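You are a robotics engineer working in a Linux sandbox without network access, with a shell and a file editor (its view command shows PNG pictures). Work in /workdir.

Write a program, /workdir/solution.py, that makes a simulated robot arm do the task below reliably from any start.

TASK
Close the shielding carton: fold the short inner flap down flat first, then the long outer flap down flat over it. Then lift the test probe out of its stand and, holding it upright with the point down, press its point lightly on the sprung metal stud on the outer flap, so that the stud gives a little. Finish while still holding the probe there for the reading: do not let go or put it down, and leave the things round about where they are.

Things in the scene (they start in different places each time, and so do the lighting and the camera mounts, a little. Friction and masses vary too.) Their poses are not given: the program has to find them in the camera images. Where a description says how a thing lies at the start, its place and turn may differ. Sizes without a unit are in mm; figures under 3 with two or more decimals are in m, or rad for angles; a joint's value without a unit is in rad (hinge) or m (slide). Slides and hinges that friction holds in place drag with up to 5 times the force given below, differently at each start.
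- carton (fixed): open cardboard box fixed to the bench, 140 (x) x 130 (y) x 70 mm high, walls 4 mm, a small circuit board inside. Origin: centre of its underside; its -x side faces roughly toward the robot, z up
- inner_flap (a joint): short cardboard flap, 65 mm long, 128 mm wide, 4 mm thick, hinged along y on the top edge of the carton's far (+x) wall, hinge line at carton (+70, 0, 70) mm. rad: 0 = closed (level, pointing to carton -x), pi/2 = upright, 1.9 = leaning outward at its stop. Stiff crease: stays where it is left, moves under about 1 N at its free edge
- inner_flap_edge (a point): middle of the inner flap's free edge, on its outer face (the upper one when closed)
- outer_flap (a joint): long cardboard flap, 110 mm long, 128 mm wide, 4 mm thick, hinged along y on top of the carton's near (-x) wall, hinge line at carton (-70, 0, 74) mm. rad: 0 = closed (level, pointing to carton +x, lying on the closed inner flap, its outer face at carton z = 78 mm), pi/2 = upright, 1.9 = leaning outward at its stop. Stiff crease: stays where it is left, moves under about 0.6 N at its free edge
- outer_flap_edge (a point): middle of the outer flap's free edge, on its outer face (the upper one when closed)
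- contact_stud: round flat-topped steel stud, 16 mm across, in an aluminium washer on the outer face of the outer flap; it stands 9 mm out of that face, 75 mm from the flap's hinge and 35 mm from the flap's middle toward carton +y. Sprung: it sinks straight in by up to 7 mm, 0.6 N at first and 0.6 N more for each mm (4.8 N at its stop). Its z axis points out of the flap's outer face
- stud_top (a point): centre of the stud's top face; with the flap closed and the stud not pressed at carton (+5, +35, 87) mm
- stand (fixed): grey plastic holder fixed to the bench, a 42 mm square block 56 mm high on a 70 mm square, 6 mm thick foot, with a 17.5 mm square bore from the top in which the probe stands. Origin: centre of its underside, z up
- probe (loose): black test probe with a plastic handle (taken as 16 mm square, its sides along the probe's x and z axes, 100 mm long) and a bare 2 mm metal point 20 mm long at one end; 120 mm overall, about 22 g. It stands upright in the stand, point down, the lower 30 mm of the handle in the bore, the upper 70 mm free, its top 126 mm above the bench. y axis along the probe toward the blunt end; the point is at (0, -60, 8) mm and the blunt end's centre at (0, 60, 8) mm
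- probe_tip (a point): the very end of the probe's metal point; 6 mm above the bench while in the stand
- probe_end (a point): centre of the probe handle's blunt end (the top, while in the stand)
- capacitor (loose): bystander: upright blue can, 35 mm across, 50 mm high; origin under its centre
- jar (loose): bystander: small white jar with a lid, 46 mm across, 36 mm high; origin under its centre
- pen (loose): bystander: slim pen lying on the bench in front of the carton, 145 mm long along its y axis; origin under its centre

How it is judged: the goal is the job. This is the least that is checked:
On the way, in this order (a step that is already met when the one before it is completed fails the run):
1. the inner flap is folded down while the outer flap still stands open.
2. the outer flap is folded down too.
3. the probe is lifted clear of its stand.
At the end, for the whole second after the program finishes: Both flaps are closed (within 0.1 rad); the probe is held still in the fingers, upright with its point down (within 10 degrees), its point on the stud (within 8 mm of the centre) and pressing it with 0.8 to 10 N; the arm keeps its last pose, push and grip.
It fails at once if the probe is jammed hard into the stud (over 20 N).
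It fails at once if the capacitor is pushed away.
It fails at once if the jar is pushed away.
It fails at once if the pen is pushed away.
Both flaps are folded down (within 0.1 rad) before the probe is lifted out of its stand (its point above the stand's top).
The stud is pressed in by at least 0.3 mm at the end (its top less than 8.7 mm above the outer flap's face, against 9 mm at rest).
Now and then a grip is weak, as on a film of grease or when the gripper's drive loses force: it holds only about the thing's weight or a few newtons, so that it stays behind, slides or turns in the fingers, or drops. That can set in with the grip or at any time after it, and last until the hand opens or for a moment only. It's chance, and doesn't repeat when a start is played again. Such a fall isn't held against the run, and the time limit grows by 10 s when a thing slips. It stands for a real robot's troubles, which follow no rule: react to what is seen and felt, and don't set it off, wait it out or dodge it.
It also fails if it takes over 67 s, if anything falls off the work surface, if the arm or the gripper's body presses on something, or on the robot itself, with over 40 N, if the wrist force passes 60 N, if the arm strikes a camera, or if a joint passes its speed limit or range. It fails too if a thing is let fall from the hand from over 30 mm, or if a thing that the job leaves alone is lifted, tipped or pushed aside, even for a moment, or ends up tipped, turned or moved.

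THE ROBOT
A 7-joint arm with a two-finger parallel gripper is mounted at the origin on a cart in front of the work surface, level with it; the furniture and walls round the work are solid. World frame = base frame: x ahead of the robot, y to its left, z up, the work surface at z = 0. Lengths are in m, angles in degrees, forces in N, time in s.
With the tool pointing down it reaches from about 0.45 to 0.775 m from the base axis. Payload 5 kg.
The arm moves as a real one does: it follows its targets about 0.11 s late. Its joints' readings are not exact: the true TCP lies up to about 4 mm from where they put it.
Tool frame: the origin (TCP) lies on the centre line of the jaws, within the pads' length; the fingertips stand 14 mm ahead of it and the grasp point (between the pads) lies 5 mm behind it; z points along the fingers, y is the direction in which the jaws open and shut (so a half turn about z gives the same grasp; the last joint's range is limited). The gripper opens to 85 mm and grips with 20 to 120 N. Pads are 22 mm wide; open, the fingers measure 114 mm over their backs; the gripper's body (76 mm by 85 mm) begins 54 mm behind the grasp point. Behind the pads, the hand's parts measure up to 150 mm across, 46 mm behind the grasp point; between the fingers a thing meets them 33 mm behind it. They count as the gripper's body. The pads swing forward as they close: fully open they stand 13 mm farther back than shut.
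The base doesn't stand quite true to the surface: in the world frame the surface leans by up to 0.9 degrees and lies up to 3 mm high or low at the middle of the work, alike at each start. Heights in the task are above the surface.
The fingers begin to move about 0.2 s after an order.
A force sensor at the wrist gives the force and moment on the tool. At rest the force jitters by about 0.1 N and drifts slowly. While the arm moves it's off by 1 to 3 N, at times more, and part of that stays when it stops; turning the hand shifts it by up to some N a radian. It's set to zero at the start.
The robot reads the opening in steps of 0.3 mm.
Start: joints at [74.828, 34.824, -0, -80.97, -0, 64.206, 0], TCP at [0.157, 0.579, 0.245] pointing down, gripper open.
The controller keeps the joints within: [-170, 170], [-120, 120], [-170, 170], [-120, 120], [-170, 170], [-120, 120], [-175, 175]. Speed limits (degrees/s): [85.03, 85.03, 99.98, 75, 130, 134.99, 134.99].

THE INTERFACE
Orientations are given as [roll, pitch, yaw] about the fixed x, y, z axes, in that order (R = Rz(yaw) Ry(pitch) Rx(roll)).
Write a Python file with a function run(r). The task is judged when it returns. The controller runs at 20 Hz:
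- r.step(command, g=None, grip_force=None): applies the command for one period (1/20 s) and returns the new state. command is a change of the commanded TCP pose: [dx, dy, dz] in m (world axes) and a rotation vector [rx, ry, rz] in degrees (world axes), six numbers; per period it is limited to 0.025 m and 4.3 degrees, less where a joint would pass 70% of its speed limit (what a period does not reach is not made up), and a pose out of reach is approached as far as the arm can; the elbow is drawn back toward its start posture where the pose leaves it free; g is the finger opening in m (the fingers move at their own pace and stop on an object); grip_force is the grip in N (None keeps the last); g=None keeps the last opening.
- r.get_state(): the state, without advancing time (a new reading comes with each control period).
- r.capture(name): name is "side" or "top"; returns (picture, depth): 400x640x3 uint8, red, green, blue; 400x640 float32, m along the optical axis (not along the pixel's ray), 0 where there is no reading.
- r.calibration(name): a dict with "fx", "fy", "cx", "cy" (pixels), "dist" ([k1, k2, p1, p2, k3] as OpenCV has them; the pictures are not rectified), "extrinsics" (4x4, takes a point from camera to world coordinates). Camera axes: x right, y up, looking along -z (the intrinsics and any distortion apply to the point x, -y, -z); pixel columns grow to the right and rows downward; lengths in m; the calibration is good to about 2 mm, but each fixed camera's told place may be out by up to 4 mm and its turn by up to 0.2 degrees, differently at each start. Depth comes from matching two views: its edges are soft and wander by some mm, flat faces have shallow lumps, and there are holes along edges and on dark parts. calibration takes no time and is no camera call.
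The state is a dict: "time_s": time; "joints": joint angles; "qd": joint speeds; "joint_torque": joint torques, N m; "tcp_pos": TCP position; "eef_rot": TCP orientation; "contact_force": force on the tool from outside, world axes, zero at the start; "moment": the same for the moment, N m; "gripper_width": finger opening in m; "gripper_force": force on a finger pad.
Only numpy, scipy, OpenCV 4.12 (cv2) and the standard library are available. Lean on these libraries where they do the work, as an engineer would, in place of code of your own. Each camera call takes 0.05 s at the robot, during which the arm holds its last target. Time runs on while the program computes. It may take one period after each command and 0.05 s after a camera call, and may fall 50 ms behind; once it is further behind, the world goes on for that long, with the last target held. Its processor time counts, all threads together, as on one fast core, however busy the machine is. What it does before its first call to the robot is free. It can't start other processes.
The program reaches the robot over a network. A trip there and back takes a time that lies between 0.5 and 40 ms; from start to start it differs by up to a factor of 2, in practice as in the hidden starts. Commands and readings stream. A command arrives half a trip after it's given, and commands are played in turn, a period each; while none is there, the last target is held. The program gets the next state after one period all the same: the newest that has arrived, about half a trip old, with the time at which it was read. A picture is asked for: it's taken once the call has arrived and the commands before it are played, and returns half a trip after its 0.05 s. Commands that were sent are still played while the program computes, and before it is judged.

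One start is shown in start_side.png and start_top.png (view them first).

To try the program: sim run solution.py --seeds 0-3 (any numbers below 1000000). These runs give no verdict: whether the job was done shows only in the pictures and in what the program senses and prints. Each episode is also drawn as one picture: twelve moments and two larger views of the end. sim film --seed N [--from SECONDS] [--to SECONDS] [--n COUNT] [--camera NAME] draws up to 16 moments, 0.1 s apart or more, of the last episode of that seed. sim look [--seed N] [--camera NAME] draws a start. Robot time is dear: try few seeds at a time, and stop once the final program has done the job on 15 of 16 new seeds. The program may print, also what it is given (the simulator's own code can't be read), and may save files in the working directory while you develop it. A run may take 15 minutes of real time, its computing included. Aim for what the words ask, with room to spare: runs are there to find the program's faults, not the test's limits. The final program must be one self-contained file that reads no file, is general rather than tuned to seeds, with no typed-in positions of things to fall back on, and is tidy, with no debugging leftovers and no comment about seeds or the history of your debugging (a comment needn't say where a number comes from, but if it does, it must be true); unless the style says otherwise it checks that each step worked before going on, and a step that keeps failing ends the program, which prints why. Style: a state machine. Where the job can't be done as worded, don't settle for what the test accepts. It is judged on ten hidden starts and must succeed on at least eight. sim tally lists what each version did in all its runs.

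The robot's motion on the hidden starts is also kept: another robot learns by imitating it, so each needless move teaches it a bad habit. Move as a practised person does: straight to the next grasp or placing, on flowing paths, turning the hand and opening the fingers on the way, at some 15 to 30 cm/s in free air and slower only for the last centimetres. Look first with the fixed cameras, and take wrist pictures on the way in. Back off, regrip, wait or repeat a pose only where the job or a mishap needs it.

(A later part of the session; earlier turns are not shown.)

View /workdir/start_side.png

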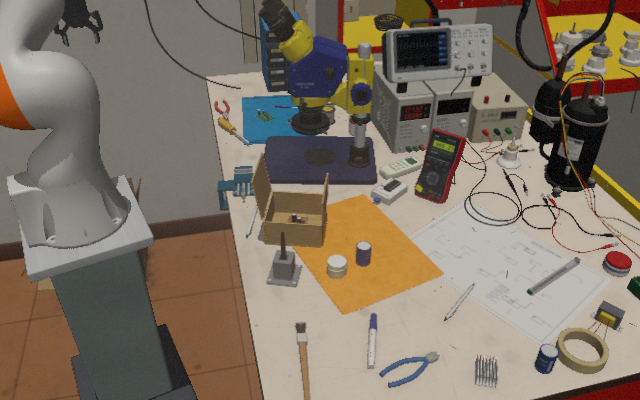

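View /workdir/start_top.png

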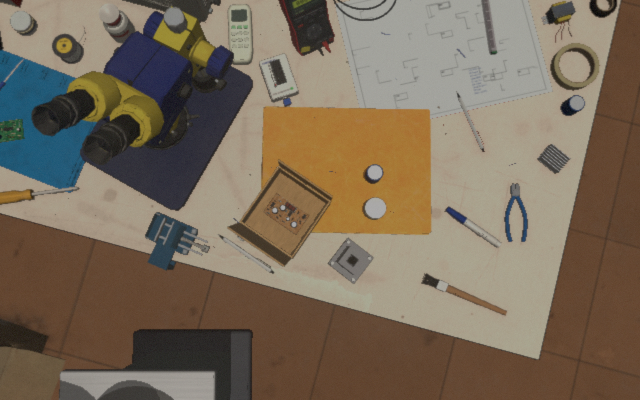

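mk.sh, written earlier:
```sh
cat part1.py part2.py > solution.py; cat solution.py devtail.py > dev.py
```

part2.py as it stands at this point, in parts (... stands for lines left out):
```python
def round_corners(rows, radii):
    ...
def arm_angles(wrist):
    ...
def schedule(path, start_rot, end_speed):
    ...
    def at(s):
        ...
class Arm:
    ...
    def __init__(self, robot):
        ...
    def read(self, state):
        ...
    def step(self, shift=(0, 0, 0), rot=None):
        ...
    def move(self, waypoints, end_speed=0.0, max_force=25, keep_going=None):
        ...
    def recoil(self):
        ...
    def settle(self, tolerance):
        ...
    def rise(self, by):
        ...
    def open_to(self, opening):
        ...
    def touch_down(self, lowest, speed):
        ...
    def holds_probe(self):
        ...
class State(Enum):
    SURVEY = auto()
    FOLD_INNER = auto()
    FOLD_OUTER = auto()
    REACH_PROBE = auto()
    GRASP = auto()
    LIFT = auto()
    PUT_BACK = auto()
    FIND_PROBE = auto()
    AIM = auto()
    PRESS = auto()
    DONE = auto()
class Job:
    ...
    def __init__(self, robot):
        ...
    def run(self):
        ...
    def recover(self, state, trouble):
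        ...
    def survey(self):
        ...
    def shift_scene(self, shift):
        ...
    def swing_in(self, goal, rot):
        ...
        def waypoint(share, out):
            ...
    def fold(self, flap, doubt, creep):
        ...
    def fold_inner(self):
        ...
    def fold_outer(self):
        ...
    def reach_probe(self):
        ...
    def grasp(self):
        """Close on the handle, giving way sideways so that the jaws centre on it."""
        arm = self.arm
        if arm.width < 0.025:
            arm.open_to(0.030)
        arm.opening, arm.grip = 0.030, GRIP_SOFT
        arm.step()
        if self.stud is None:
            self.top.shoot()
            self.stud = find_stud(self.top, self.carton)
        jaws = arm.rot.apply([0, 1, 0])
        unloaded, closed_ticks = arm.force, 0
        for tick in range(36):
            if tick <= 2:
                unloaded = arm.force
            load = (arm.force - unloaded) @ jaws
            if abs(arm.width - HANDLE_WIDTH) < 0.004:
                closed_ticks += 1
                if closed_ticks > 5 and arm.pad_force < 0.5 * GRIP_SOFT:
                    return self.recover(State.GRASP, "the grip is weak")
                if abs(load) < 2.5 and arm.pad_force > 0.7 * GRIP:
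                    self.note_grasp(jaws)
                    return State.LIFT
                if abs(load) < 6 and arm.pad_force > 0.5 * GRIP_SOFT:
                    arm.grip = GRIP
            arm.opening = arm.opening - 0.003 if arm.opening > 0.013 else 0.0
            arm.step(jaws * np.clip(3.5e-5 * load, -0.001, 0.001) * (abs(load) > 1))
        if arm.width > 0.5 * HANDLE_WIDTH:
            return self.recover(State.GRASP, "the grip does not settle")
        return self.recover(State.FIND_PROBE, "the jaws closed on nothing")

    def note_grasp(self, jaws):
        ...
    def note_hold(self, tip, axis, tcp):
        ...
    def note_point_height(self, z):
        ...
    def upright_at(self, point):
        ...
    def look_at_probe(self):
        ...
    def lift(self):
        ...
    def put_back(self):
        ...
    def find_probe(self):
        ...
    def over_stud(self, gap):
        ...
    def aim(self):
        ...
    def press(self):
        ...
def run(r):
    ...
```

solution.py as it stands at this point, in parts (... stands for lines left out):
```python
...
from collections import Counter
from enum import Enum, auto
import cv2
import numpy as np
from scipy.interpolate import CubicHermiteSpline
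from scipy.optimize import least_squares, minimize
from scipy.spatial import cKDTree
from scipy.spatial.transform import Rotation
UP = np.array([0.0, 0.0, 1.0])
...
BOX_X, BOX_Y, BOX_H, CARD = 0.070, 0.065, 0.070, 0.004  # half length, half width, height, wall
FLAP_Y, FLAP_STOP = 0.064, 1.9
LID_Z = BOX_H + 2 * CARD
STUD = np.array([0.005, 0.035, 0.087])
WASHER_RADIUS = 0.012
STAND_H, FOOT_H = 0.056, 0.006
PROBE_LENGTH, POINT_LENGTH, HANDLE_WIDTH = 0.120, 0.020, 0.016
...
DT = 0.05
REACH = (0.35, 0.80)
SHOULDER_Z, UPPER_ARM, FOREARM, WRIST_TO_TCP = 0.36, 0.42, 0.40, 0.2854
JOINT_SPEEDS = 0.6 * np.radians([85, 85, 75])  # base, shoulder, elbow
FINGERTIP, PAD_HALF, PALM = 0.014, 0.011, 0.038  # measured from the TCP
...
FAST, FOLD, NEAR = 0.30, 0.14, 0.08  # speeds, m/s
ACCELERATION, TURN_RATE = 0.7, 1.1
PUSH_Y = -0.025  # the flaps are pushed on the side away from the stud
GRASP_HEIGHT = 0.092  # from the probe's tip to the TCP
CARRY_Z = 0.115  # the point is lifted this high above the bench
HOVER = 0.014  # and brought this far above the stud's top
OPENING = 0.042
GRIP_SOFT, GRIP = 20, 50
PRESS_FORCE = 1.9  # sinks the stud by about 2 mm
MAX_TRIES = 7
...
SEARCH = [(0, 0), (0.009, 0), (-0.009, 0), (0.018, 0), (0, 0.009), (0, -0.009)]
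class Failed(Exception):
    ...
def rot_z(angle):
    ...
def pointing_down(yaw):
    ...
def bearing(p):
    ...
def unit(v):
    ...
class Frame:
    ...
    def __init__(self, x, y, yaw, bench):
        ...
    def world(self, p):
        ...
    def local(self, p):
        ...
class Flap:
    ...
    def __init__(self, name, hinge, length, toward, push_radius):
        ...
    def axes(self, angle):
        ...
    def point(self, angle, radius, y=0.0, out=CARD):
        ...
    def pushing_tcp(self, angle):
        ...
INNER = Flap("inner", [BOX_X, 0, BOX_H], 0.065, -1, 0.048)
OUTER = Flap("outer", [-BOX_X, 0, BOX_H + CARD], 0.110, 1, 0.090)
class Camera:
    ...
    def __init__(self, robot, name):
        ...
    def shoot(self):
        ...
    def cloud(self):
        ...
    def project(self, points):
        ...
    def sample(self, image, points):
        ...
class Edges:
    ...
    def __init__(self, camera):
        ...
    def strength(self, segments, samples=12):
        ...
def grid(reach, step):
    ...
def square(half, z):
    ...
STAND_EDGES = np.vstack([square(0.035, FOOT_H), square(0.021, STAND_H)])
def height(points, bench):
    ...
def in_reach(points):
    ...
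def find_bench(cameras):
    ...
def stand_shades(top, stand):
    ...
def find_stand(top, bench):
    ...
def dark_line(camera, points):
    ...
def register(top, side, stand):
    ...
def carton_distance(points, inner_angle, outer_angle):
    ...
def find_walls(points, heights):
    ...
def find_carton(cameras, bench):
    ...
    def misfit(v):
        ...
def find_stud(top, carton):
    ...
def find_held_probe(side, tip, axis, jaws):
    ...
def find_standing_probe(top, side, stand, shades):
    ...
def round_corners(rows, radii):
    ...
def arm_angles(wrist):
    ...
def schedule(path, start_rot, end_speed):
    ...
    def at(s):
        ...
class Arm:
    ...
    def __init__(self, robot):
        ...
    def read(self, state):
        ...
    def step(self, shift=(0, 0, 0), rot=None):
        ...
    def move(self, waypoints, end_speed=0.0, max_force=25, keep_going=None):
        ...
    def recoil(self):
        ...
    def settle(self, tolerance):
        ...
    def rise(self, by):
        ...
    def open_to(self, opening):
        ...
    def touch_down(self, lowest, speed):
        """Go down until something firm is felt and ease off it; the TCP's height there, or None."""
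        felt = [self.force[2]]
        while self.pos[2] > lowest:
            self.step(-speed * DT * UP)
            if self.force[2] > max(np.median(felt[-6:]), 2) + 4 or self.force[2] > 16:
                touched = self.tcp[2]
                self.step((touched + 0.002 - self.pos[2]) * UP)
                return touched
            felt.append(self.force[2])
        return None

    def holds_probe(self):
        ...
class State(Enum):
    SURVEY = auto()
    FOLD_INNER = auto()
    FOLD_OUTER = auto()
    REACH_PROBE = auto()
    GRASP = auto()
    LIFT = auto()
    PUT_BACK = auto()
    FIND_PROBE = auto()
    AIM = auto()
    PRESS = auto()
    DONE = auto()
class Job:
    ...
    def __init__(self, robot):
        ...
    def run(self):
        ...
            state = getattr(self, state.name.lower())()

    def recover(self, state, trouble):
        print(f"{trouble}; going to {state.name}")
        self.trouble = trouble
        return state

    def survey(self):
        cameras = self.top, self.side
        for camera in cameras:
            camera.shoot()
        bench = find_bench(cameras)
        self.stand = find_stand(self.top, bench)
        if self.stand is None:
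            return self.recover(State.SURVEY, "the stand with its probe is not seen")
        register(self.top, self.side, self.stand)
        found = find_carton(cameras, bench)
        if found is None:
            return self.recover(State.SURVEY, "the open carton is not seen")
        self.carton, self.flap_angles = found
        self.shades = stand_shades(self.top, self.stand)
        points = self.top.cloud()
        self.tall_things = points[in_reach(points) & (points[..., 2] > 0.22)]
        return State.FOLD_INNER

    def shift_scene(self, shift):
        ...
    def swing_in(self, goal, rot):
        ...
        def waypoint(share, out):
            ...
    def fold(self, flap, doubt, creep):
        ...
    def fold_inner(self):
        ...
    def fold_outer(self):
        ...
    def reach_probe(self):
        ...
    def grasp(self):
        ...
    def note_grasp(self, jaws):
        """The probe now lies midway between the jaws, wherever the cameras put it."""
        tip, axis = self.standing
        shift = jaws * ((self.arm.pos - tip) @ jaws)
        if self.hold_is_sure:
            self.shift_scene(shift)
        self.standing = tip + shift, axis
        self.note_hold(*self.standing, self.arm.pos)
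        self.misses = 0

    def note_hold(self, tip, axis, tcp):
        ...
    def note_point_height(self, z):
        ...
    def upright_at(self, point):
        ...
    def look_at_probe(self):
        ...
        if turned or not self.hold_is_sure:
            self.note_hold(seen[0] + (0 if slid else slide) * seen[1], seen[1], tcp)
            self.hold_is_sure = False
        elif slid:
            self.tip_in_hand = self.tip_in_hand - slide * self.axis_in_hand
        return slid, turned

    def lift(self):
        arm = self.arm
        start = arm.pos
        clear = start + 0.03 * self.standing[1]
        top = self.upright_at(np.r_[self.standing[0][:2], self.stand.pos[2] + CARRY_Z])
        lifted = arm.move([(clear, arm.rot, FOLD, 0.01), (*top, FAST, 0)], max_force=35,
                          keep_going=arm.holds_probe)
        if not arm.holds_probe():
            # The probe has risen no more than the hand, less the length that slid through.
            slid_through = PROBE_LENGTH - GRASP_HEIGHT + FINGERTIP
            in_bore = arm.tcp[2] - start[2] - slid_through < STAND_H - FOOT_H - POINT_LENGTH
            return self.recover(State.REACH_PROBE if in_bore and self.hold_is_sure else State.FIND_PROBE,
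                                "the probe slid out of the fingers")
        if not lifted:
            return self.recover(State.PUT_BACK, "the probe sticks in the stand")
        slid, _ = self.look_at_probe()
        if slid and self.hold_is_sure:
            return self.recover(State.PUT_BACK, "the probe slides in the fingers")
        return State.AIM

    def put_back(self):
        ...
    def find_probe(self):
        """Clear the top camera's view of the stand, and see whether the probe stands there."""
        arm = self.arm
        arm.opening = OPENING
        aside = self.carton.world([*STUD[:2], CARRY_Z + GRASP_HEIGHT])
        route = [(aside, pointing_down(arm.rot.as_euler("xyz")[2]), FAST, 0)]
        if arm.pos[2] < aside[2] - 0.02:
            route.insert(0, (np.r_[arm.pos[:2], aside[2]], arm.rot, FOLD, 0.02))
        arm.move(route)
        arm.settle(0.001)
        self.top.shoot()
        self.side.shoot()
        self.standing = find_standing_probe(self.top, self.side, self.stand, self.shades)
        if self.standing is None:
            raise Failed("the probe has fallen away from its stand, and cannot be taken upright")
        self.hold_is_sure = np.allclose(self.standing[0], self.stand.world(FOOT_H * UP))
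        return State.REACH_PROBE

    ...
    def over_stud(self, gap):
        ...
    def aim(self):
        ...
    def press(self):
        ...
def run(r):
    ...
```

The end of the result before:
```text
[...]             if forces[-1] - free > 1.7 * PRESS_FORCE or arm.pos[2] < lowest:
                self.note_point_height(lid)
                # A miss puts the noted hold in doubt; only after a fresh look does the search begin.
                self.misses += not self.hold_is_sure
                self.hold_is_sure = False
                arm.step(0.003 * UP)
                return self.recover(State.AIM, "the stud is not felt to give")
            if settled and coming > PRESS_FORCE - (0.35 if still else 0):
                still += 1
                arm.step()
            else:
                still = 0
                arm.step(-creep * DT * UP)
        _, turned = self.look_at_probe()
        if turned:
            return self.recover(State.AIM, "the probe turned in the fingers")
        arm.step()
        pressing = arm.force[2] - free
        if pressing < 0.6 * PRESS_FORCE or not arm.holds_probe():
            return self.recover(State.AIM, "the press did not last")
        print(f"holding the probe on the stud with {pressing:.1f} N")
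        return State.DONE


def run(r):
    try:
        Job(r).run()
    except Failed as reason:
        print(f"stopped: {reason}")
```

```bash
cd /workdir; python3 - <<'E'
s=open("part2.py").read()
def rep(a,b):
    global s
    assert s.count(a)==1,a
    s=s.replace(a,b)
rep('''            if self.force[2] > max(np.median(felt[-6:]), 2) + 4 or self.force[2] > 16:
''','''            # Firm is more than a stiff crease can resist with, and well above what was just felt.
            if self.force[2] > np.clip(np.median(felt[-6:]) + 4, 9, 16):
''')
rep('"the probe has fallen away from its stand, and cannot be taken upright"','"the probe fell and is not in its stand; this program cannot pick up a lying one"')
rep('''            # The probe has risen no more than the hand, less the length that slid through.''','''            # The probe has risen as far as the hand, less the length that slid through.''')
rep('''    def lift(self):
''','''    def lift(self):
        """Draw the probe out of the stand, and check that it has come along."""
''')
rep('''    def survey(self):
''','''    def survey(self):
        """Find the stand, the carton and what stands tall, while the arm is out of the way."""
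''')
open("part2.py","w").write(s)
E
sh mk.sh; sim run solution.py --seeds 100-107
```

```text
seed 100: ran (18.47 s, 0.17 s of it while the program computed)
  peaks (forces smoothed over 0.04 s; joint_speed as a share of its limit): {'wrist_N': 18.48, 'joint_speed': 0.6}
  printed:
    holding the probe on the stud with 1.8 N
seed 101: ran (18.35 s, 0.25 s of it while the program computed)
  peaks (forces smoothed over 0.04 s; joint_speed as a share of its limit): {'wrist_N': 26.17, 'joint_speed': 0.6}
  printed:
    holding the probe on the stud with 1.6 N
seed 102: ran (18.46 s, 0.24 s of it while the program computed)
  peaks (forces smoothed over 0.04 s; joint_speed as a share of its limit): {'wrist_N': 19.66, 'joint_speed': 0.6}
  printed:
    holding the probe on the stud with 1.7 N
seed 103: ran (18.2 s, 0.22 s of it while the program computed)
  peaks (forces smoothed over 0.04 s; joint_speed as a share of its limit): {'wrist_N': 38.1, 'joint_speed': 0.6}
  printed:
    holding the probe on the stud with 1.8 N
seed 104: ran (17.82 s, 0.21 s of it while the program computed)
  peaks (forces smoothed over 0.04 s; joint_speed as a share of its limit): {'wrist_N': 21.5, 'joint_speed': 0.6}
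  printed:
    holding the probe on the stud with 1.8 N
seed 105: ran (18.39 s, 0.26 s of it while the program computed)
  peaks (forces smoothed over 0.04 s; joint_speed as a share of its limit): {'wrist_N': 32.55, 'joint_speed': 0.6}
  printed:
    holding the probe on the stud with 2.1 N
seed 106: ran (18.42 s, 0.24 s of it while the program computed)
  peaks (forces smoothed over 0.04 s; joint_speed as a share of its limit): {'wrist_N': 27.55, 'joint_speed': 0.6}
  printed:
    holding the probe on the stud with 2.0 N
seed 107: ran (18.09 s, 0.28 s of it while the program computed)
  peaks (forces smoothed over 0.04 s; joint_speed as a share of its limit): {'wrist_N': 24.0, 'joint_speed': 0.6}
  printed:
    holding the probe on the stud with 1.8 N
seed 100 drawn, picture: /workdir/pics/film_43_100.png
seed 101 drawn, picture: /workdir/pics/film_43_101.png
seed 102 drawn, picture: /workdir/pics/film_43_102.png
seed 103 drawn, picture: /workdir/pics/film_43_103.png
seed 104 drawn, picture: /workdir/pics/film_43_104.png
seed 105 drawn, picture: /workdir/pics/film_43_105.png
seed 106 drawn, picture: /workdir/pics/film_43_106.png
seed 107 drawn, picture: /workdir/pics/film_43_107.png
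8 run
```

```bash
cd /workdir; sim run dev.py --seeds 103-103; sim run dev.py --seeds 105-105; python3 - <<'E'
import pickle,glob,numpy as np
np.set_printoptions(precision=1,suppress=True,linewidth=200,floatmode="fixed")
for f in sorted(glob.glob('data/r_*'))[-2:]:
    L=pickle.load(open(f,'rb'))["log"];k=np.argmax([np.linalg.norm(s["contact_force"]) for t,c,s in L])
    for t,c,s in L[k-7:k+6]: print("%.2f"%s["time_s"],t,c*1000,(s["tcp_pos"]-c)*1000,s["contact_force"],"w%.1f gf%.1f"%(s["gripper_width"]*1000,s["gripper_force"]))
    print()
E
```

```text
seed 103: ran (19.36 s, 0.22 s of it while the program computed)
  peaks (forces smoothed over 0.04 s; joint_speed as a share of its limit): {'wrist_N': 38.13, 'joint_speed': 0.6}
  printed:
    [survey 0.4s F0 gf0] [fold_inner 6.3s F21 gf9] [fold_outer 9.8s F16 gf8] [reach_probe 11.4s F4 gf0] [grasp 12.4s F45 gf51] <probe ([0.0, 0.0, -3.0], 0) > [lift 13.5s F12 gf50] <probe ([0.0, 0.0, 2.0], 0) > [aim 14.7s F3 gf50] <probe ([-1.2, 1.1, 2.0], 1) > holding the probe on the stud with 1.8 N
    [press 16.9s F2 gf50] 
    end fz [1.71 1.65] stud [ 3.6 35.1 87. ] C [ 0.519 -0.234 -0.001] -0.35 hold [-0.  0. 92.]
seed 103 drawn, picture: /workdir/pics/film_44_103.png
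1 run
seed 105: ran (20.39 s, 0.23 s of it while the program computed)
  peaks (forces smoothed over 0.04 s; joint_speed as a share of its limit): {'wrist_N': 32.64, 'joint_speed': 0.6}
  printed:
    [survey 0.4s F0 gf0] [fold_inner 6.2s F21 gf10] [fold_outer 9.6s F20 gf9] [reach_probe 11.2s F15 gf0] the grip is weak; going to GRASP
    [grasp 12.1s F38 gf4] [grasp 13.2s F7 gf52] <probe ([0.0, 0.0, -3.0], 0) > [lift 14.3s F3 gf52] <probe ([0.0, 0.0, -0.0], 0) > [aim 15.6s F4 gf52] <probe ([-1.2, 1.0, 2.0], 1) > holding the probe on the stud with 1.8 N
    [press 17.9s F3 gf52] 
    end fz [1.61 1.61] stud [ 5.  41.2 87. ] C [ 0.526 -0.263 -0.001] -0.55 hold [ 0. -0. 92.]
seed 105 drawn, picture: /workdir/pics/film_45_105.png
1 run
11.58 grasp [ 476.3 -381.8   96.2] [-0.0  0.1  0.1] [-1.5 -0.3 -0.3] w41.9 gf0.0
11.63 grasp [ 476.3 -381.8   96.2] [-0.1  0.0  0.0] [-1.3 -0.4 -0.1] w41.9 gf0.0
11.68 grasp [ 476.3 -381.8   96.2] [-0.0  0.0 -0.0] [-1.2 -0.6 -0.1] w36.2 gf0.0
11.73 grasp [ 476.3 -381.8   96.2] [0.0 0.0 0.0] [-1.4 -0.4 -0.1] w30.4 gf0.0
11.78 grasp [ 476.3 -381.8   96.2] [ 0.0 -0.0  0.0] [-6.6 -5.0  6.9] w27.8 gf4.2
11.83 grasp [ 476.1 -382.0   96.2] [-0.2 -0.3  0.2] [-16.5 -13.9  13.8] w25.3 gf10.3
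11.88 grasp [ 475.6 -382.5   96.2] [-0.2 -0.5  0.3] [-23.8 -20.4  19.3] w22.1 gf15.2
11.93 grasp [ 475.0 -383.2   96.2] [-0.2 -0.6  0.5] [-29.3 -24.8  23.7] w19.2 gf19.0
11.98 grasp [ 474.3 -384.0   96.2] [-0.1 -0.6  0.6] [-24.2 -19.8  19.8] w17.5 gf19.9
12.03 grasp [ 473.6 -384.7   96.2] [ 0.2 -0.3  0.6] [-19.3 -15.2  18.4] w17.5 gf19.3
12.08 grasp [ 473.1 -385.3   96.2] [ 0.4 -0.0  0.6] [-15.5 -11.8  17.1] w17.2 gf19.3
12.13 grasp [ 472.7 -385.8   96.2] [0.6 0.1 0.5] [-10.7  -7.7  15.3] w16.9 gf19.0
12.18 grasp [ 472.4 -386.1   96.2] [0.5 0.0 0.5] [-8.1 -5.6 14.5] w16.9 gf18.9

11.48 grasp [ 457.6 -401.9   95.8] [-0.1 -0.0  0.0] [ 0.7 -2.1 -0.1] w41.9 gf0.0
11.53 grasp [ 457.6 -401.9   95.8] [-0.1 -0.0 -0.1] [ 0.7 -2.3  0.1] w36.2 gf0.0
11.58 grasp [ 457.6 -401.9   95.8] [-0.0  0.0 -0.0] [ 0.7 -2.3  0.2] w30.4 gf0.1
11.63 grasp [ 457.6 -401.9   95.8] [-0.0 -0.0 -0.0] [ 0.7 -2.2  0.3] w29.6 gf0.0
11.68 grasp [ 457.6 -401.9   95.8] [-0.0 -0.0 -0.0] [-0.2 -3.1  1.4] w26.7 gf0.8
11.73 grasp [ 457.6 -402.0   95.8] [-0.3 -0.5  0.1] [ -9.4 -11.2   8.8] w23.8 gf7.4
11.78 grasp [ 457.3 -402.3   95.8] [-0.5 -0.8  0.3] [-16.3 -17.6  13.9] w20.7 gf12.5
11.83 grasp [ 456.7 -402.9   95.8] [-0.5 -0.9  0.5] [-23.3 -24.2  17.9] w17.8 gf17.3
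11.88 grasp [ 456.1 -403.7   95.8] [-0.1 -0.5  0.5] [-18.2 -19.6  15.0] w17.5 gf19.4
11.93 grasp [ 455.5 -404.3   95.8] [ 0.3 -0.0  0.5] [-15.3 -16.4  14.7] w17.5 gf19.3
11.98 grasp [ 455.0 -404.9   95.8] [0.5 0.2 0.4] [-11.1 -12.9  12.1] w17.2 gf19.2
12.03 grasp [ 454.6 -405.3   95.8] [0.6 0.3 0.4] [ -7.0 -12.7   2.7] w16.9 gf20.0
12.08 grasp [ 454.3 -405.6   95.8] [0.4 0.3 0.1] [-5.0 -8.6  0.9] w16.9 gf13.1
```

```bash
cd /workdir; python3 - <<'E'
s=open("part2.py").read()
def rep(a,b):
    global s
    assert s.count(a)==1,a
    s=s.replace(a,b)
rep("unloaded, closed_ticks = arm.force, 0","unloaded, width, closed_ticks = arm.force, arm.width, 0")
rep('''            arm.opening = arm.opening - 0.003 if arm.opening > 0.013 else 0.0
            arm.step(jaws * np.clip(3.5e-5 * load, -0.001, 0.001) * (abs(load) > 1))
''','''            arm.opening = arm.opening - 0.0022 if arm.opening > 0.0155 else 0.0
            # While one pad touches alone, the hand also keeps pace with its closing.
            give = 3.5e-5 * abs(load) + 0.45 * max(width - arm.width, 0)
            width = arm.width
            arm.step(jaws * np.sign(load) * min(give, 0.002) * (abs(load) > 1.5))
''')
rep("if closed_ticks > 5 and","if closed_ticks > 6 and")
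open("part2.py","w").write(s)
E
sh mk.sh;  sim run dev.py --seeds 103-105; python3 - <<'E'
import pickle,glob,numpy as np
np.set_printoptions(precision=1,suppress=True,linewidth=200,floatmode="fixed")
for f in sorted(glob.glob('data/r_*'))[-3:]:
    L=pickle.load(open(f,'rb'))["log"]
    for t,c,s in [x for x in L if x[0]=="grasp"][4:]: print("%.2f"%s["time_s"],t,c*1000,(s["tcp_pos"]-c)*1000,s["contact_force"],"w%.1f gf%.1f"%(s["gripper_width"]*1000,s["gripper_force"]))
    print()
E
```

```text
seed 103: ran (19.45 s, 0.21 s of it while the program computed)
  peaks (forces smoothed over 0.04 s; joint_speed as a share of its limit): {'wrist_N': 21.91, 'joint_speed': 0.6}
  printed:
    [survey 0.3s F0 gf0] [fold_inner 6.2s F21 gf9] [fold_outer 9.8s F22 gf11] [reach_probe 11.4s F6 gf0] [grasp 12.5s F27 gf51] <probe ([-1.2, 1.1, -3.0], 1) > [lift 13.6s F8 gf50] <probe ([0.0, 0.0, -0.0], 0) > [aim 14.8s F3 gf50] <probe ([-1.2, 1.1, 1.0], 1) > holding the probe on the stud with 1.7 N
    [press 17.0s F2 gf50] 
    end fz [1.7  1.67] stud [ 3.6 35.1 87. ] C [ 0.518 -0.235 -0.001] -0.35 hold [-0.  0. 92.]
seed 104: ran (18.78 s, 0.22 s of it while the program computed)
  peaks (forces smoothed over 0.04 s; joint_speed as a share of its limit): {'wrist_N': 22.27, 'joint_speed': 0.6}
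  printed:
    [survey 0.3s F0 gf0] [fold_inner 6.2s F25 gf12] [fold_outer 9.7s F21 gf10] [reach_probe 11.2s F5 gf0] [grasp 12.0s F3 gf51] <probe ([1.1, -1.2, -1.0], 1) > [lift 13.0s F3 gf51] <probe ([0.0, 0.0, 2.0], 0) > [aim 14.2s F3 gf51] <probe ([-1.1, 1.1, 1.0], 1) > holding the probe on the stud with 1.7 N
    [press 16.3s F2 gf51] 
    end fz [1.67 1.61] stud [ 4.  33.9 87. ] C [ 0.52  -0.246 -0.001] -0.54 hold [-0. -0. 92.]
seed 105: ran (19.29 s, 0.23 s of it while the program computed)
  peaks (forces smoothed over 0.04 s; joint_speed as a share of its limit): {'wrist_N': 26.72, 'joint_speed': 0.6}
  printed:
    [survey 0.4s F0 gf0] [fold_inner 6.2s F21 gf10] [fold_outer 9.6s F20 gf9] [reach_probe 11.2s F15 gf0] [grasp 12.1s F28 gf53] <probe ([-1.3, 1.1, -4.0], 1) > [lift 13.2s F5 gf23] <probe ([-2.5, 2.2, -1.9], 2) > [aim 14.5s F4 gf23] <probe ([-1.2, 1.1, -2.0], 1) > holding the probe on the stud with 2.0 N
    [press 16.8s F3 gf23] 
    end fz [1.8 1.8] stud [ 5.  41.2 87. ] C [ 0.525 -0.265 -0.001] -0.55 hold [-0.  0. 92.]
seed 103 drawn, picture: /workdir/pics/film_48_103.png
seed 104 drawn, picture: /workdir/pics/film_48_104.png
seed 105 drawn, picture: /workdir/pics/film_48_105.png
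3 run
11.58 grasp [ 450.4 -385.3   96.5] [ 0.1 -0.0  0.0] [-1.0 -0.3  0.1] w30.1 gf0.0
11.63 grasp [ 450.4 -385.3   96.5] [ 0.1 -0.0  0.1] [-1.0 -0.3 -0.1] w28.4 gf0.0
11.68 grasp [ 450.4 -385.3   96.5] [ 0.1 -0.0  0.1] [-1.0 -0.3  0.0] w26.1 gf0.0
11.73 grasp [ 450.4 -385.3   96.5] [0.1 0.0 0.0] [-0.9 -0.2  0.0] w23.8 gf0.0
11.78 grasp [ 450.4 -385.3   96.5] [ 0.1 -0.0  0.0] [-1.0 -0.2  0.0] w21.8 gf0.0
11.83 grasp [ 450.4 -385.3   96.5] [ 0.1 -0.0  0.1] [-0.9 -0.2  0.0] w19.5 gf0.0
11.88 grasp [ 450.4 -385.3   96.5] [ 0.1 -0.0  0.1] [-1.0 -0.2  0.1] w17.2 gf0.0
11.93 grasp [ 450.4 -385.3   96.5] [0.1 0.0 0.1] [0.6 1.6 0.9] w16.4 gf22.7
11.98 grasp [ 450.7 -384.9   96.5] [-0.2 -0.3  0.1] [-0.7  0.8  2.4] w15.8 gf50.9

11.78 grasp [ 476.3 -381.8   96.2] [-0.0  0.0 -0.0] [-1.3 -0.5 -0.1] w30.4 gf0.0
11.82 grasp [ 476.3 -381.8   96.2] [-0.1 -0.0 -0.0] [-4.8 -3.0  4.2] w28.4 gf2.5
11.88 grasp [ 475.6 -382.6   96.2] [0.5 0.3 0.2] [-11.1 -10.0   9.8] w26.4 gf6.8
11.93 grasp [ 474.6 -383.6   96.2] [1.0 0.9 0.2] [-15.7 -12.9  13.2] w24.1 gf9.5
11.97 grasp [ 473.5 -384.8   96.2] [1.5 1.4 0.3] [-17.2 -13.3  15.3] w22.1 gf10.1
12.03 grasp [ 472.4 -386.0   96.2] [1.7 1.6 0.3] [-16.0 -12.0  15.7] w19.8 gf9.2
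12.07 grasp [ 471.3 -387.3   96.2] [2.0 1.9 0.4] [-12.6  -9.4  14.9] w17.5 gf10.3
12.12 grasp [ 470.3 -388.4   96.2] [2.1 2.0 0.4] [-7.6 -5.8 10.4] w16.6 gf19.2
12.18 grasp [ 469.8 -388.9   96.2] [1.8 1.7 0.3] [-1.0 -0.1  3.0] w16.4 gf20.1
12.22 grasp [ 469.8 -388.9   96.2] [1.2 1.0 0.3] [0.2 1.6 8.0] w15.8 gf50.8
12.28 grasp [ 470.1 -388.7   96.2] [0.6 0.4 0.3] [5.5 7.6 7.9] w15.8 gf51.0
12.32 grasp [ 470.3 -388.4   96.2] [0.4 0.1 0.3] [5.0 7.1 7.9] w15.8 gf51.0
12.38 grasp [ 470.6 -388.1   96.2] [ 0.2 -0.1  0.3] [3.6 5.3 7.7] w15.8 gf51.0
12.43 grasp [ 470.7 -387.9   96.2] [ 0.1 -0.2  0.3] [2.0 3.5 7.5] w15.8 gf51.0
12.47 grasp [ 470.9 -387.8   96.2] [ 0.1 -0.3  0.3] [0.6 2.0 7.5] w15.8 gf51.0
12.53 grasp [ 470.9 -387.7   96.2] [ 0.1 -0.3  0.3] [-0.3  0.8  7.5] w15.8 gf50.9

11.58 grasp [ 457.6 -401.9   95.8] [-0.0  0.0 -0.0] [ 0.7 -2.3  0.2] w30.4 gf0.1
11.63 grasp [ 457.6 -401.9   95.8] [-0.0 -0.0 -0.0] [ 0.7 -2.2  0.3] w29.6 gf0.0
11.68 grasp [ 457.6 -401.9   95.8] [-0.0 -0.0 -0.0] [-0.0 -2.9  0.6] w27.3 gf0.3
11.73 grasp [ 457.6 -401.9   95.8] [-0.1 -0.2  0.0] [-5.0 -7.2  5.9] w25.3 gf4.4
11.78 grasp [ 456.8 -402.8   95.8] [0.3 0.2 0.1] [-10.1 -12.1   9.4] w23.0 gf8.2
11.83 grasp [ 455.8 -403.9   95.8] [0.9 0.8 0.3] [-15.2 -16.6  12.9] w21.0 gf11.7
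11.88 grasp [ 454.7 -405.2   95.8] [1.5 1.3 0.4] [-16.1 -17.5  14.2] w18.7 gf12.4
11.93 grasp [ 453.5 -406.6   95.8] [1.9 1.8 0.4] [-10.4 -12.2  11.0] w17.2 gf19.3
11.98 grasp [ 452.7 -407.4   95.8] [2.1 2.0 0.3] [-5.2 -6.9  9.3] w16.9 gf18.9
12.03 grasp [ 452.5 -407.7   95.8] [1.5 1.5 0.2] [-1.7 -4.7  0.5] w16.4 gf19.4
12.08 grasp [ 452.2 -408.0   95.8] [1.1 1.1 0.1] [1.5 0.0 8.6] w15.8 gf52.8
```

```bash
cd /workdir; python3 - <<'E'
s=open("part2.py").read()
def rep(a,b):
    global s
    assert s.count(a)==1,a
    s=s.replace(a,b)
rep("((self.arm.pos - tip) @ jaws)","((self.arm.tcp - tip) @ jaws)")
rep("self.note_hold(*self.standing, self.arm.pos)","self.note_hold(*self.standing, self.arm.tcp)")
rep("        start = arm.pos\n","        start = arm.tcp\n")
open("part2.py","w").write(s)
E
sh mk.sh; sim run solution.py --seeds 200-207 | grep -v drawn
```

```text
seed 200: ran (17.92 s, 0.28 s of it while the program computed)
  peaks (forces smoothed over 0.04 s; joint_speed as a share of its limit): {'wrist_N': 23.04, 'joint_speed': 0.6}
  printed:
    holding the probe on the stud with 2.1 N
seed 201: ran (18.43 s, 0.21 s of it while the program computed)
  peaks (forces smoothed over 0.04 s; joint_speed as a share of its limit): {'wrist_N': 25.17, 'joint_speed': 0.6}
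  printed:
    holding the probe on the stud with 1.9 N
seed 202: ran (18.35 s, 0.31 s of it while the program computed)
  peaks (forces smoothed over 0.04 s; joint_speed as a share of its limit): {'wrist_N': 31.11, 'joint_speed': 0.6}
  printed:
    holding the probe on the stud with 1.9 N
seed 203: ran (18.17 s, 0.26 s of it while the program computed)
  peaks (forces smoothed over 0.04 s; joint_speed as a share of its limit): {'wrist_N': 18.75, 'joint_speed': 0.6}
  printed:
    holding the probe on the stud with 2.0 N
seed 204: ran (18.45 s, 0.23 s of it while the program computed)
  peaks (forces smoothed over 0.04 s; joint_speed as a share of its limit): {'wrist_N': 19.31, 'joint_speed': 0.6}
  printed:
    holding the probe on the stud with 1.8 N
seed 205: ran (18.36 s, 0.3 s of it while the program computed)
  peaks (forces smoothed over 0.04 s; joint_speed as a share of its limit): {'wrist_N': 21.72, 'joint_speed': 0.6}
  printed:
    holding the probe on the stud with 2.0 N
seed 206: ran (18.05 s, 0.21 s of it while the program computed)
  peaks (forces smoothed over 0.04 s; joint_speed as a share of its limit): {'wrist_N': 24.05, 'joint_speed': 0.6}
  printed:
    holding the probe on the stud with 1.7 N
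seed 207: ran (18.27 s, 0.15 s of it while the program computed)
  peaks (forces smoothed over 0.04 s; joint_speed as a share of its limit): {'wrist_N': 16.84, 'joint_speed': 0.6}
  printed:
    holding the probe on the stud with 2.0 N
8 run
```

```bash
cd /workdir; sim run solution.py --seeds 208-215 | grep -v drawn; python3 - <<'E'
import glob,cv2,numpy as np
T=[];U=[]
for s in range(200,216):
    im=cv2.imread(glob.glob("pics/film_*_%d.png"%s)[0])
    t=cv2.resize(im[830:1020,830:1010],None,fx=2.5,fy=2.5,interpolation=cv2.INTER_CUBIC);cv2.putText(t,str(s),(4,20),0,.7,(0,255,0),2);T.append(t)
    a=cv2.resize(im[60:200,90:230],(300,300),interpolation=cv2.INTER_CUBIC);b=cv2.resize(im[510:650,990:1130],(300,300),interpolation=cv2.INTER_CUBIC)
    U.append(np.hstack([cv2.resize(x,(235,235)) for x in(a,b)]))
g=lambda L:np.vstack([np.hstack(L[k:k+4]) for k in range(0,16,4)])
cv2.imwrite("t.png",g(T));cv2.imwrite("s.png",g(U))
E
```

View /workdir/t.png

View /workdir/s.png

```text
seed 208: ran (18.61 s, 0.2 s of it while the program computed)
  peaks (forces smoothed over 0.04 s; joint_speed as a share of its limit): {'wrist_N': 23.88, 'joint_speed': 0.6}
  printed:
    holding the probe on the stud with 2.0 N
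seed 209: ran (18.18 s, 0.2 s of it while the program computed)
  peaks (forces smoothed over 0.04 s; joint_speed as a share of its limit): {'wrist_N': 28.39, 'joint_speed': 0.6}
  printed:
    holding the probe on the stud with 1.8 N
seed 210: ran (18.28 s, 0.19 s of it while the program computed)
  peaks (forces smoothed over 0.04 s; joint_speed as a share of its limit): {'wrist_N': 20.01, 'joint_speed': 0.6}
  printed:
    holding the probe on the stud with 1.7 N
seed 211: ran (18.14 s, 0.28 s of it while the program computed)
  peaks (forces smoothed over 0.04 s; joint_speed as a share of its limit): {'wrist_N': 17.66, 'joint_speed': 0.6}
  printed:
    holding the probe on the stud with 2.0 N
seed 212: ran (18.29 s, 0.27 s of it while the program computed)
  peaks (forces smoothed over 0.04 s; joint_speed as a share of its limit): {'wrist_N': 21.86, 'joint_speed': 0.6}
  printed:
    holding the probe on the stud with 1.8 N
seed 213: ran (17.99 s, 0.2 s of it while the program computed)
  peaks (forces smoothed over 0.04 s; joint_speed as a share of its limit): {'wrist_N': 21.5, 'joint_speed': 0.6}
  printed:
    holding the probe on the stud with 1.7 N
seed 214: ran (18.35 s, 0.2 s of it while the program computed)
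  peaks (forces smoothed over 0.04 s; joint_speed as a share of its limit): {'wrist_N': 17.76, 'joint_speed': 0.6}
  printed:
    holding the probe on the stud with 1.9 N
seed 215: ran (18.48 s, 0.23 s of it while the program computed)
  peaks (forces smoothed over 0.04 s; joint_speed as a share of its limit): {'wrist_N': 28.06, 'joint_speed': 0.6}
  printed:
    holding the probe on the stud with 2.0 N
8 run
```

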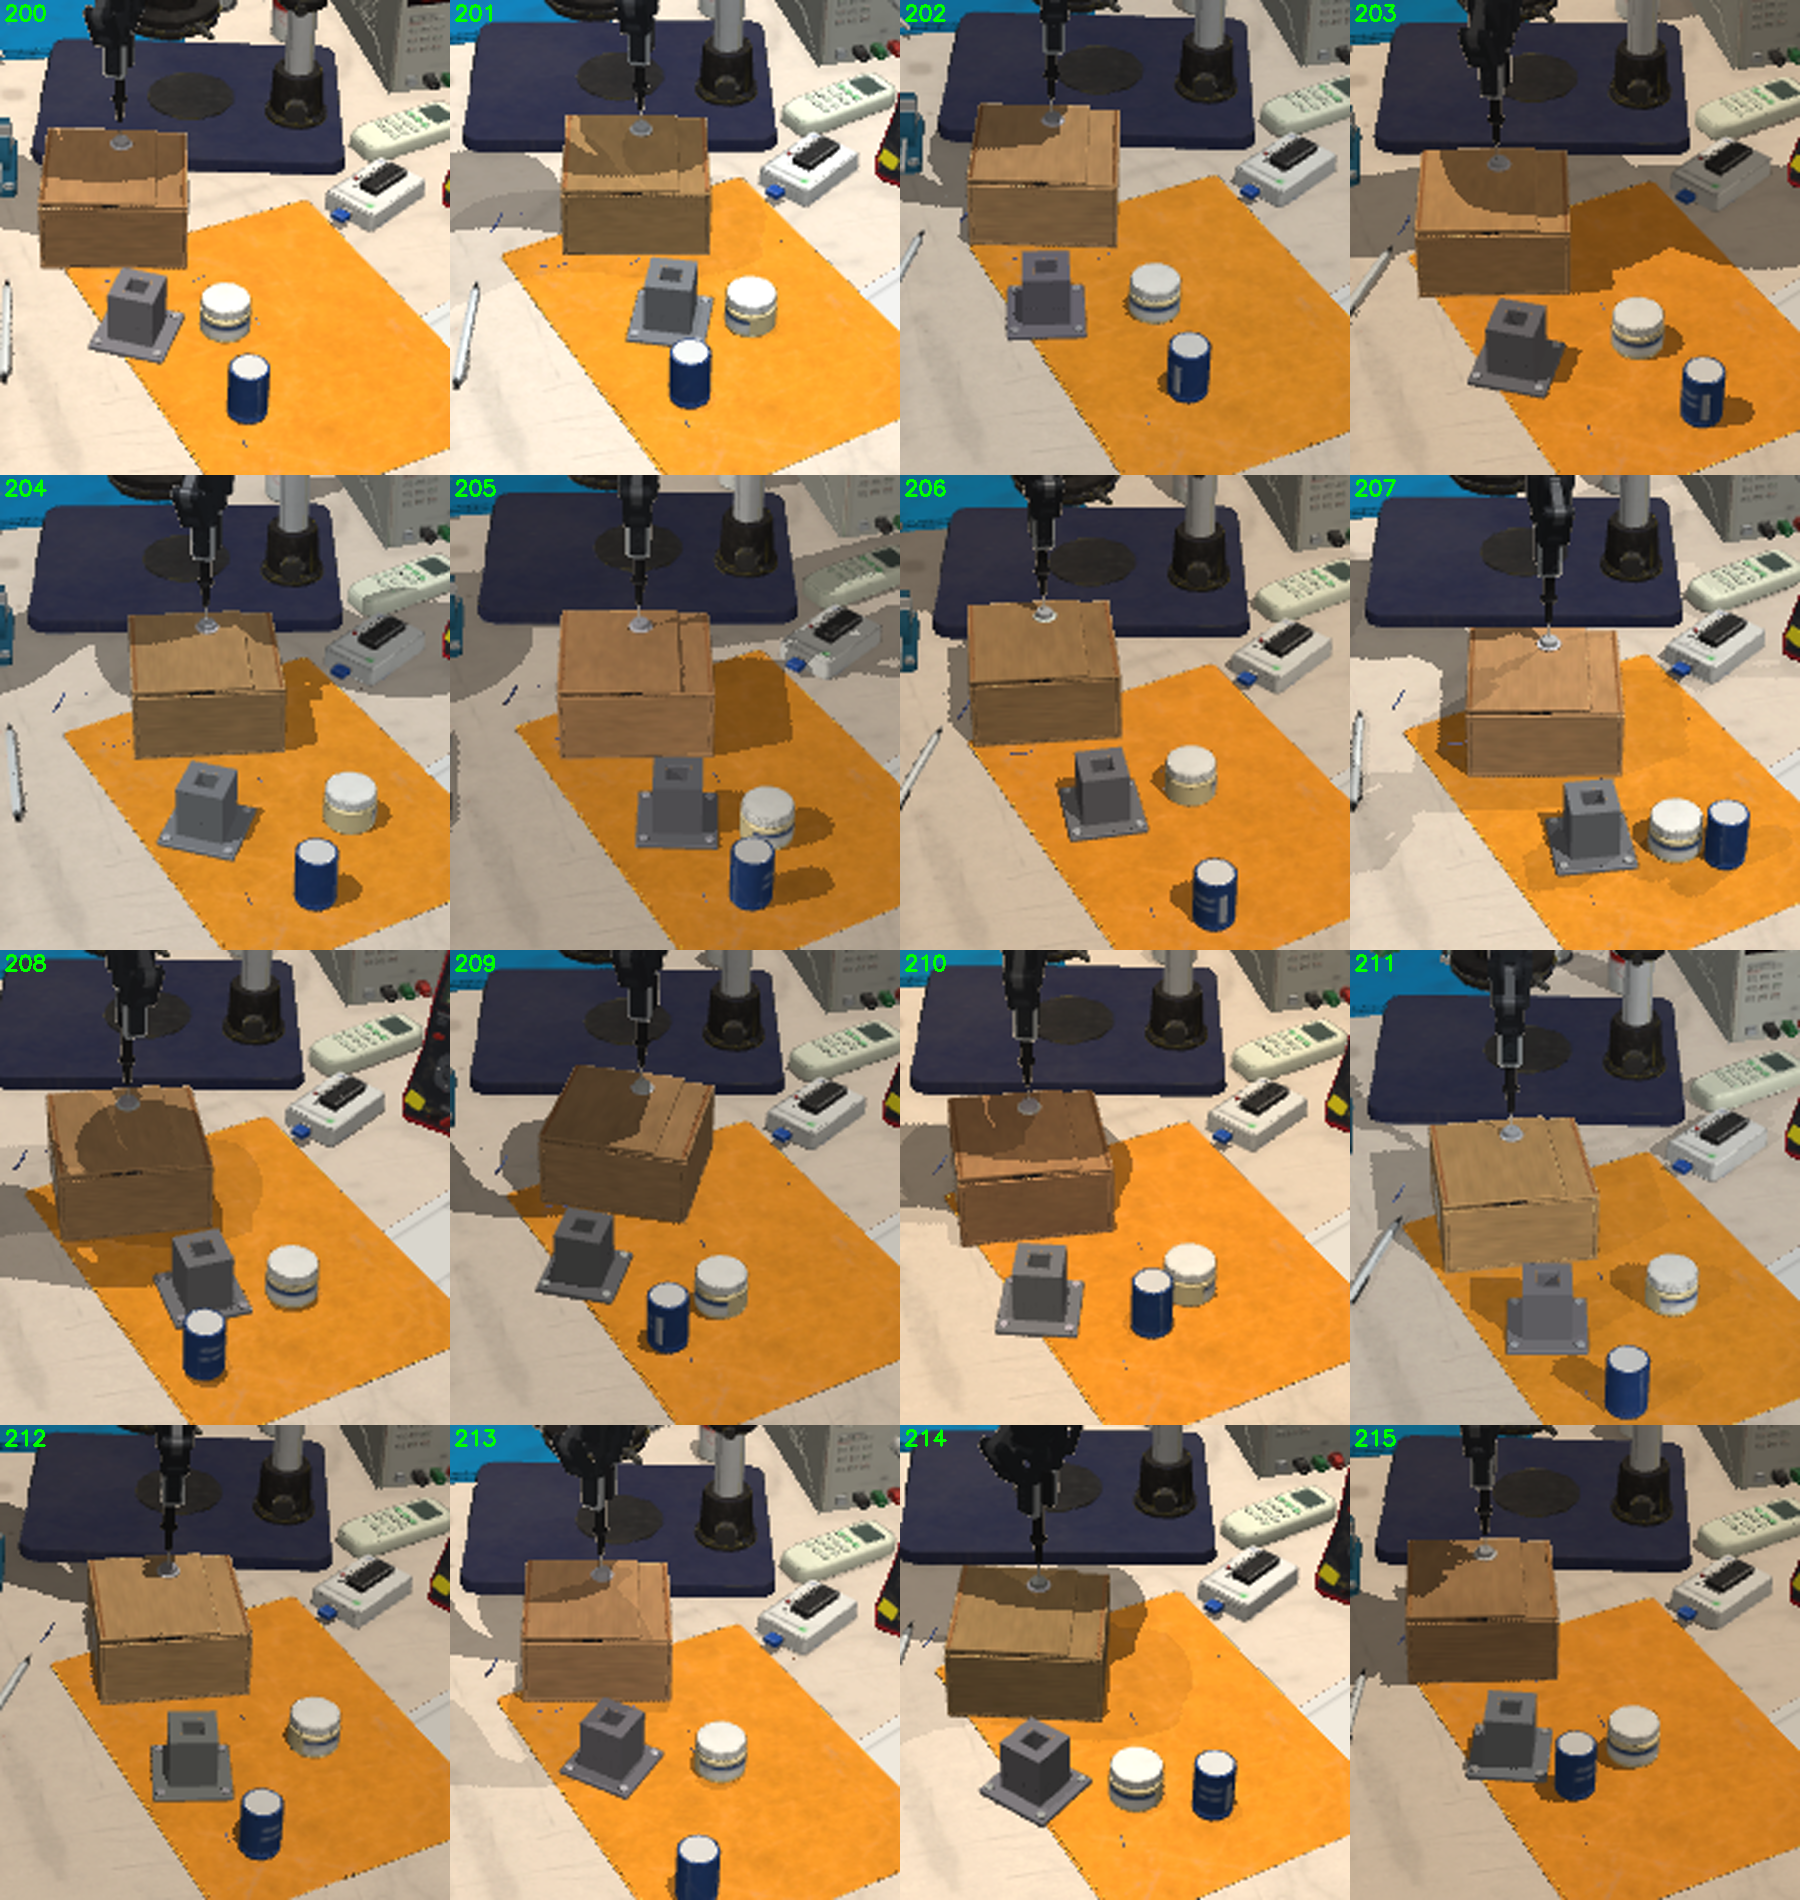

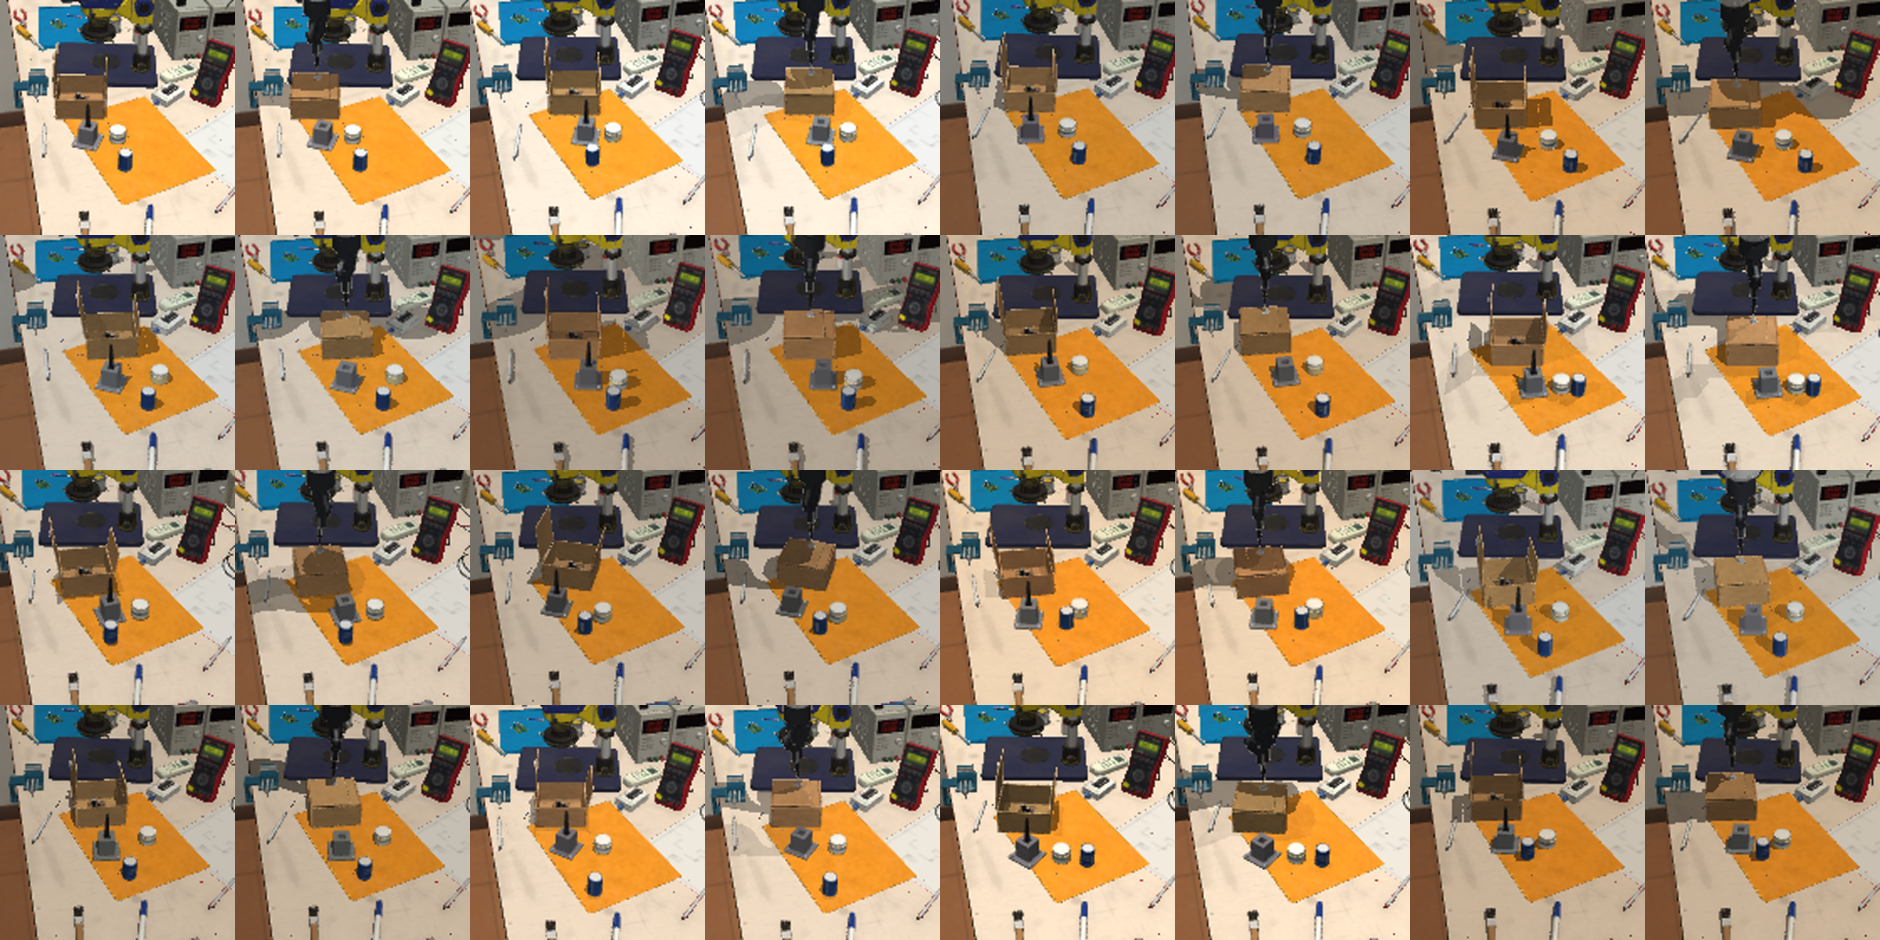

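```bash
cd /workdir; python3 - <<'E'
import ast,re
s=open("solution.py").read();t=ast.parse(s)
names=[n.name for n in ast.walk(t) if isinstance(n,(ast.FunctionDef,ast.ClassDef))]+[x.id for n in t.body if isinstance(n,ast.Assign) for x in ast.walk(n.targets[0]) if isinstance(x,ast.Name)]
print([n for n in names if len(re.findall(r"\b%s\b"%n,s))<2],len(s.splitlines()),re.findall(r"seed|open\(|pickle|debug",s))
E
sim tally | tail -25; mkdir -p dev_files; mv data part*.py t*.py t.png s.png dev*.py exp.py fault.py grab.py lib.py mot.py perc.py view.py mk.sh dev_files/; rm -rf __pycache__; ls
```

```text
['survey', 'fold_inner', 'fold_outer', 'reach_probe', 'lift', 'put_back', 'find_probe', 'aim'] 894 []
versions 1-2: 10 runs
version 3, dev.py: 4 runs, on seeds 2-5; peak wrist force 26 N, highest fall 4 mm, largest shift of a thing to be left alone 0 mm
version 4, dev.py: 6 runs, on seeds 2-7; peak wrist force 29 N, highest fall 0 mm, largest shift of a thing to be left alone 0 mm
version 5, devf.py: 4 runs, on seeds 8-11; peak wrist force 60 N, highest fall 59 mm, largest shift of a thing to be left alone 0 mm
version 6, devf.py: 4 runs, on seeds 8-11; peak wrist force 24 N, highest fall 54 mm, largest shift of a thing to be left alone 0 mm
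version 7, devf.py: 1 runs, on seeds 8; peak wrist force 17 N, highest fall 46 mm, largest shift of a thing to be left alone 0 mm
version 8, devf2.py: 3 runs, on seeds 12-14; peak wrist force 22 N, highest fall 29 mm, largest shift of a thing to be left alone 0 mm
version 9, devf2.py: 2 runs, on seeds 15-16; peak wrist force 19 N, highest fall 1 mm, largest shift of a thing to be left alone 0 mm
version 10, devf2.py: 1 runs, on seeds 17; peak wrist force 21 N, highest fall 2 mm, largest shift of a thing to be left alone 0 mm
version 11, solution.py: 8 runs, on seeds 100-107; peak wrist force 38 N, highest fall 0 mm, largest shift of a thing to be left alone 0 mm
version 12, dev.py: 2 runs, on seeds 103,105; peak wrist force 38 N, highest fall 0 mm, largest shift of a thing to be left alone 0 mm
version 13, dev.py: 3 runs, on seeds 103-105; peak wrist force 27 N, highest fall 0 mm, largest shift of a thing to be left alone 0 mm
version 14, solution.py as it stands: 16 runs, on seeds 200-215; peak wrist force 31 N, highest fall 0 mm, largest shift of a thing to be left alone 0 mm
dev_files
pics
solution.py
start_side.png
start_top.png
```

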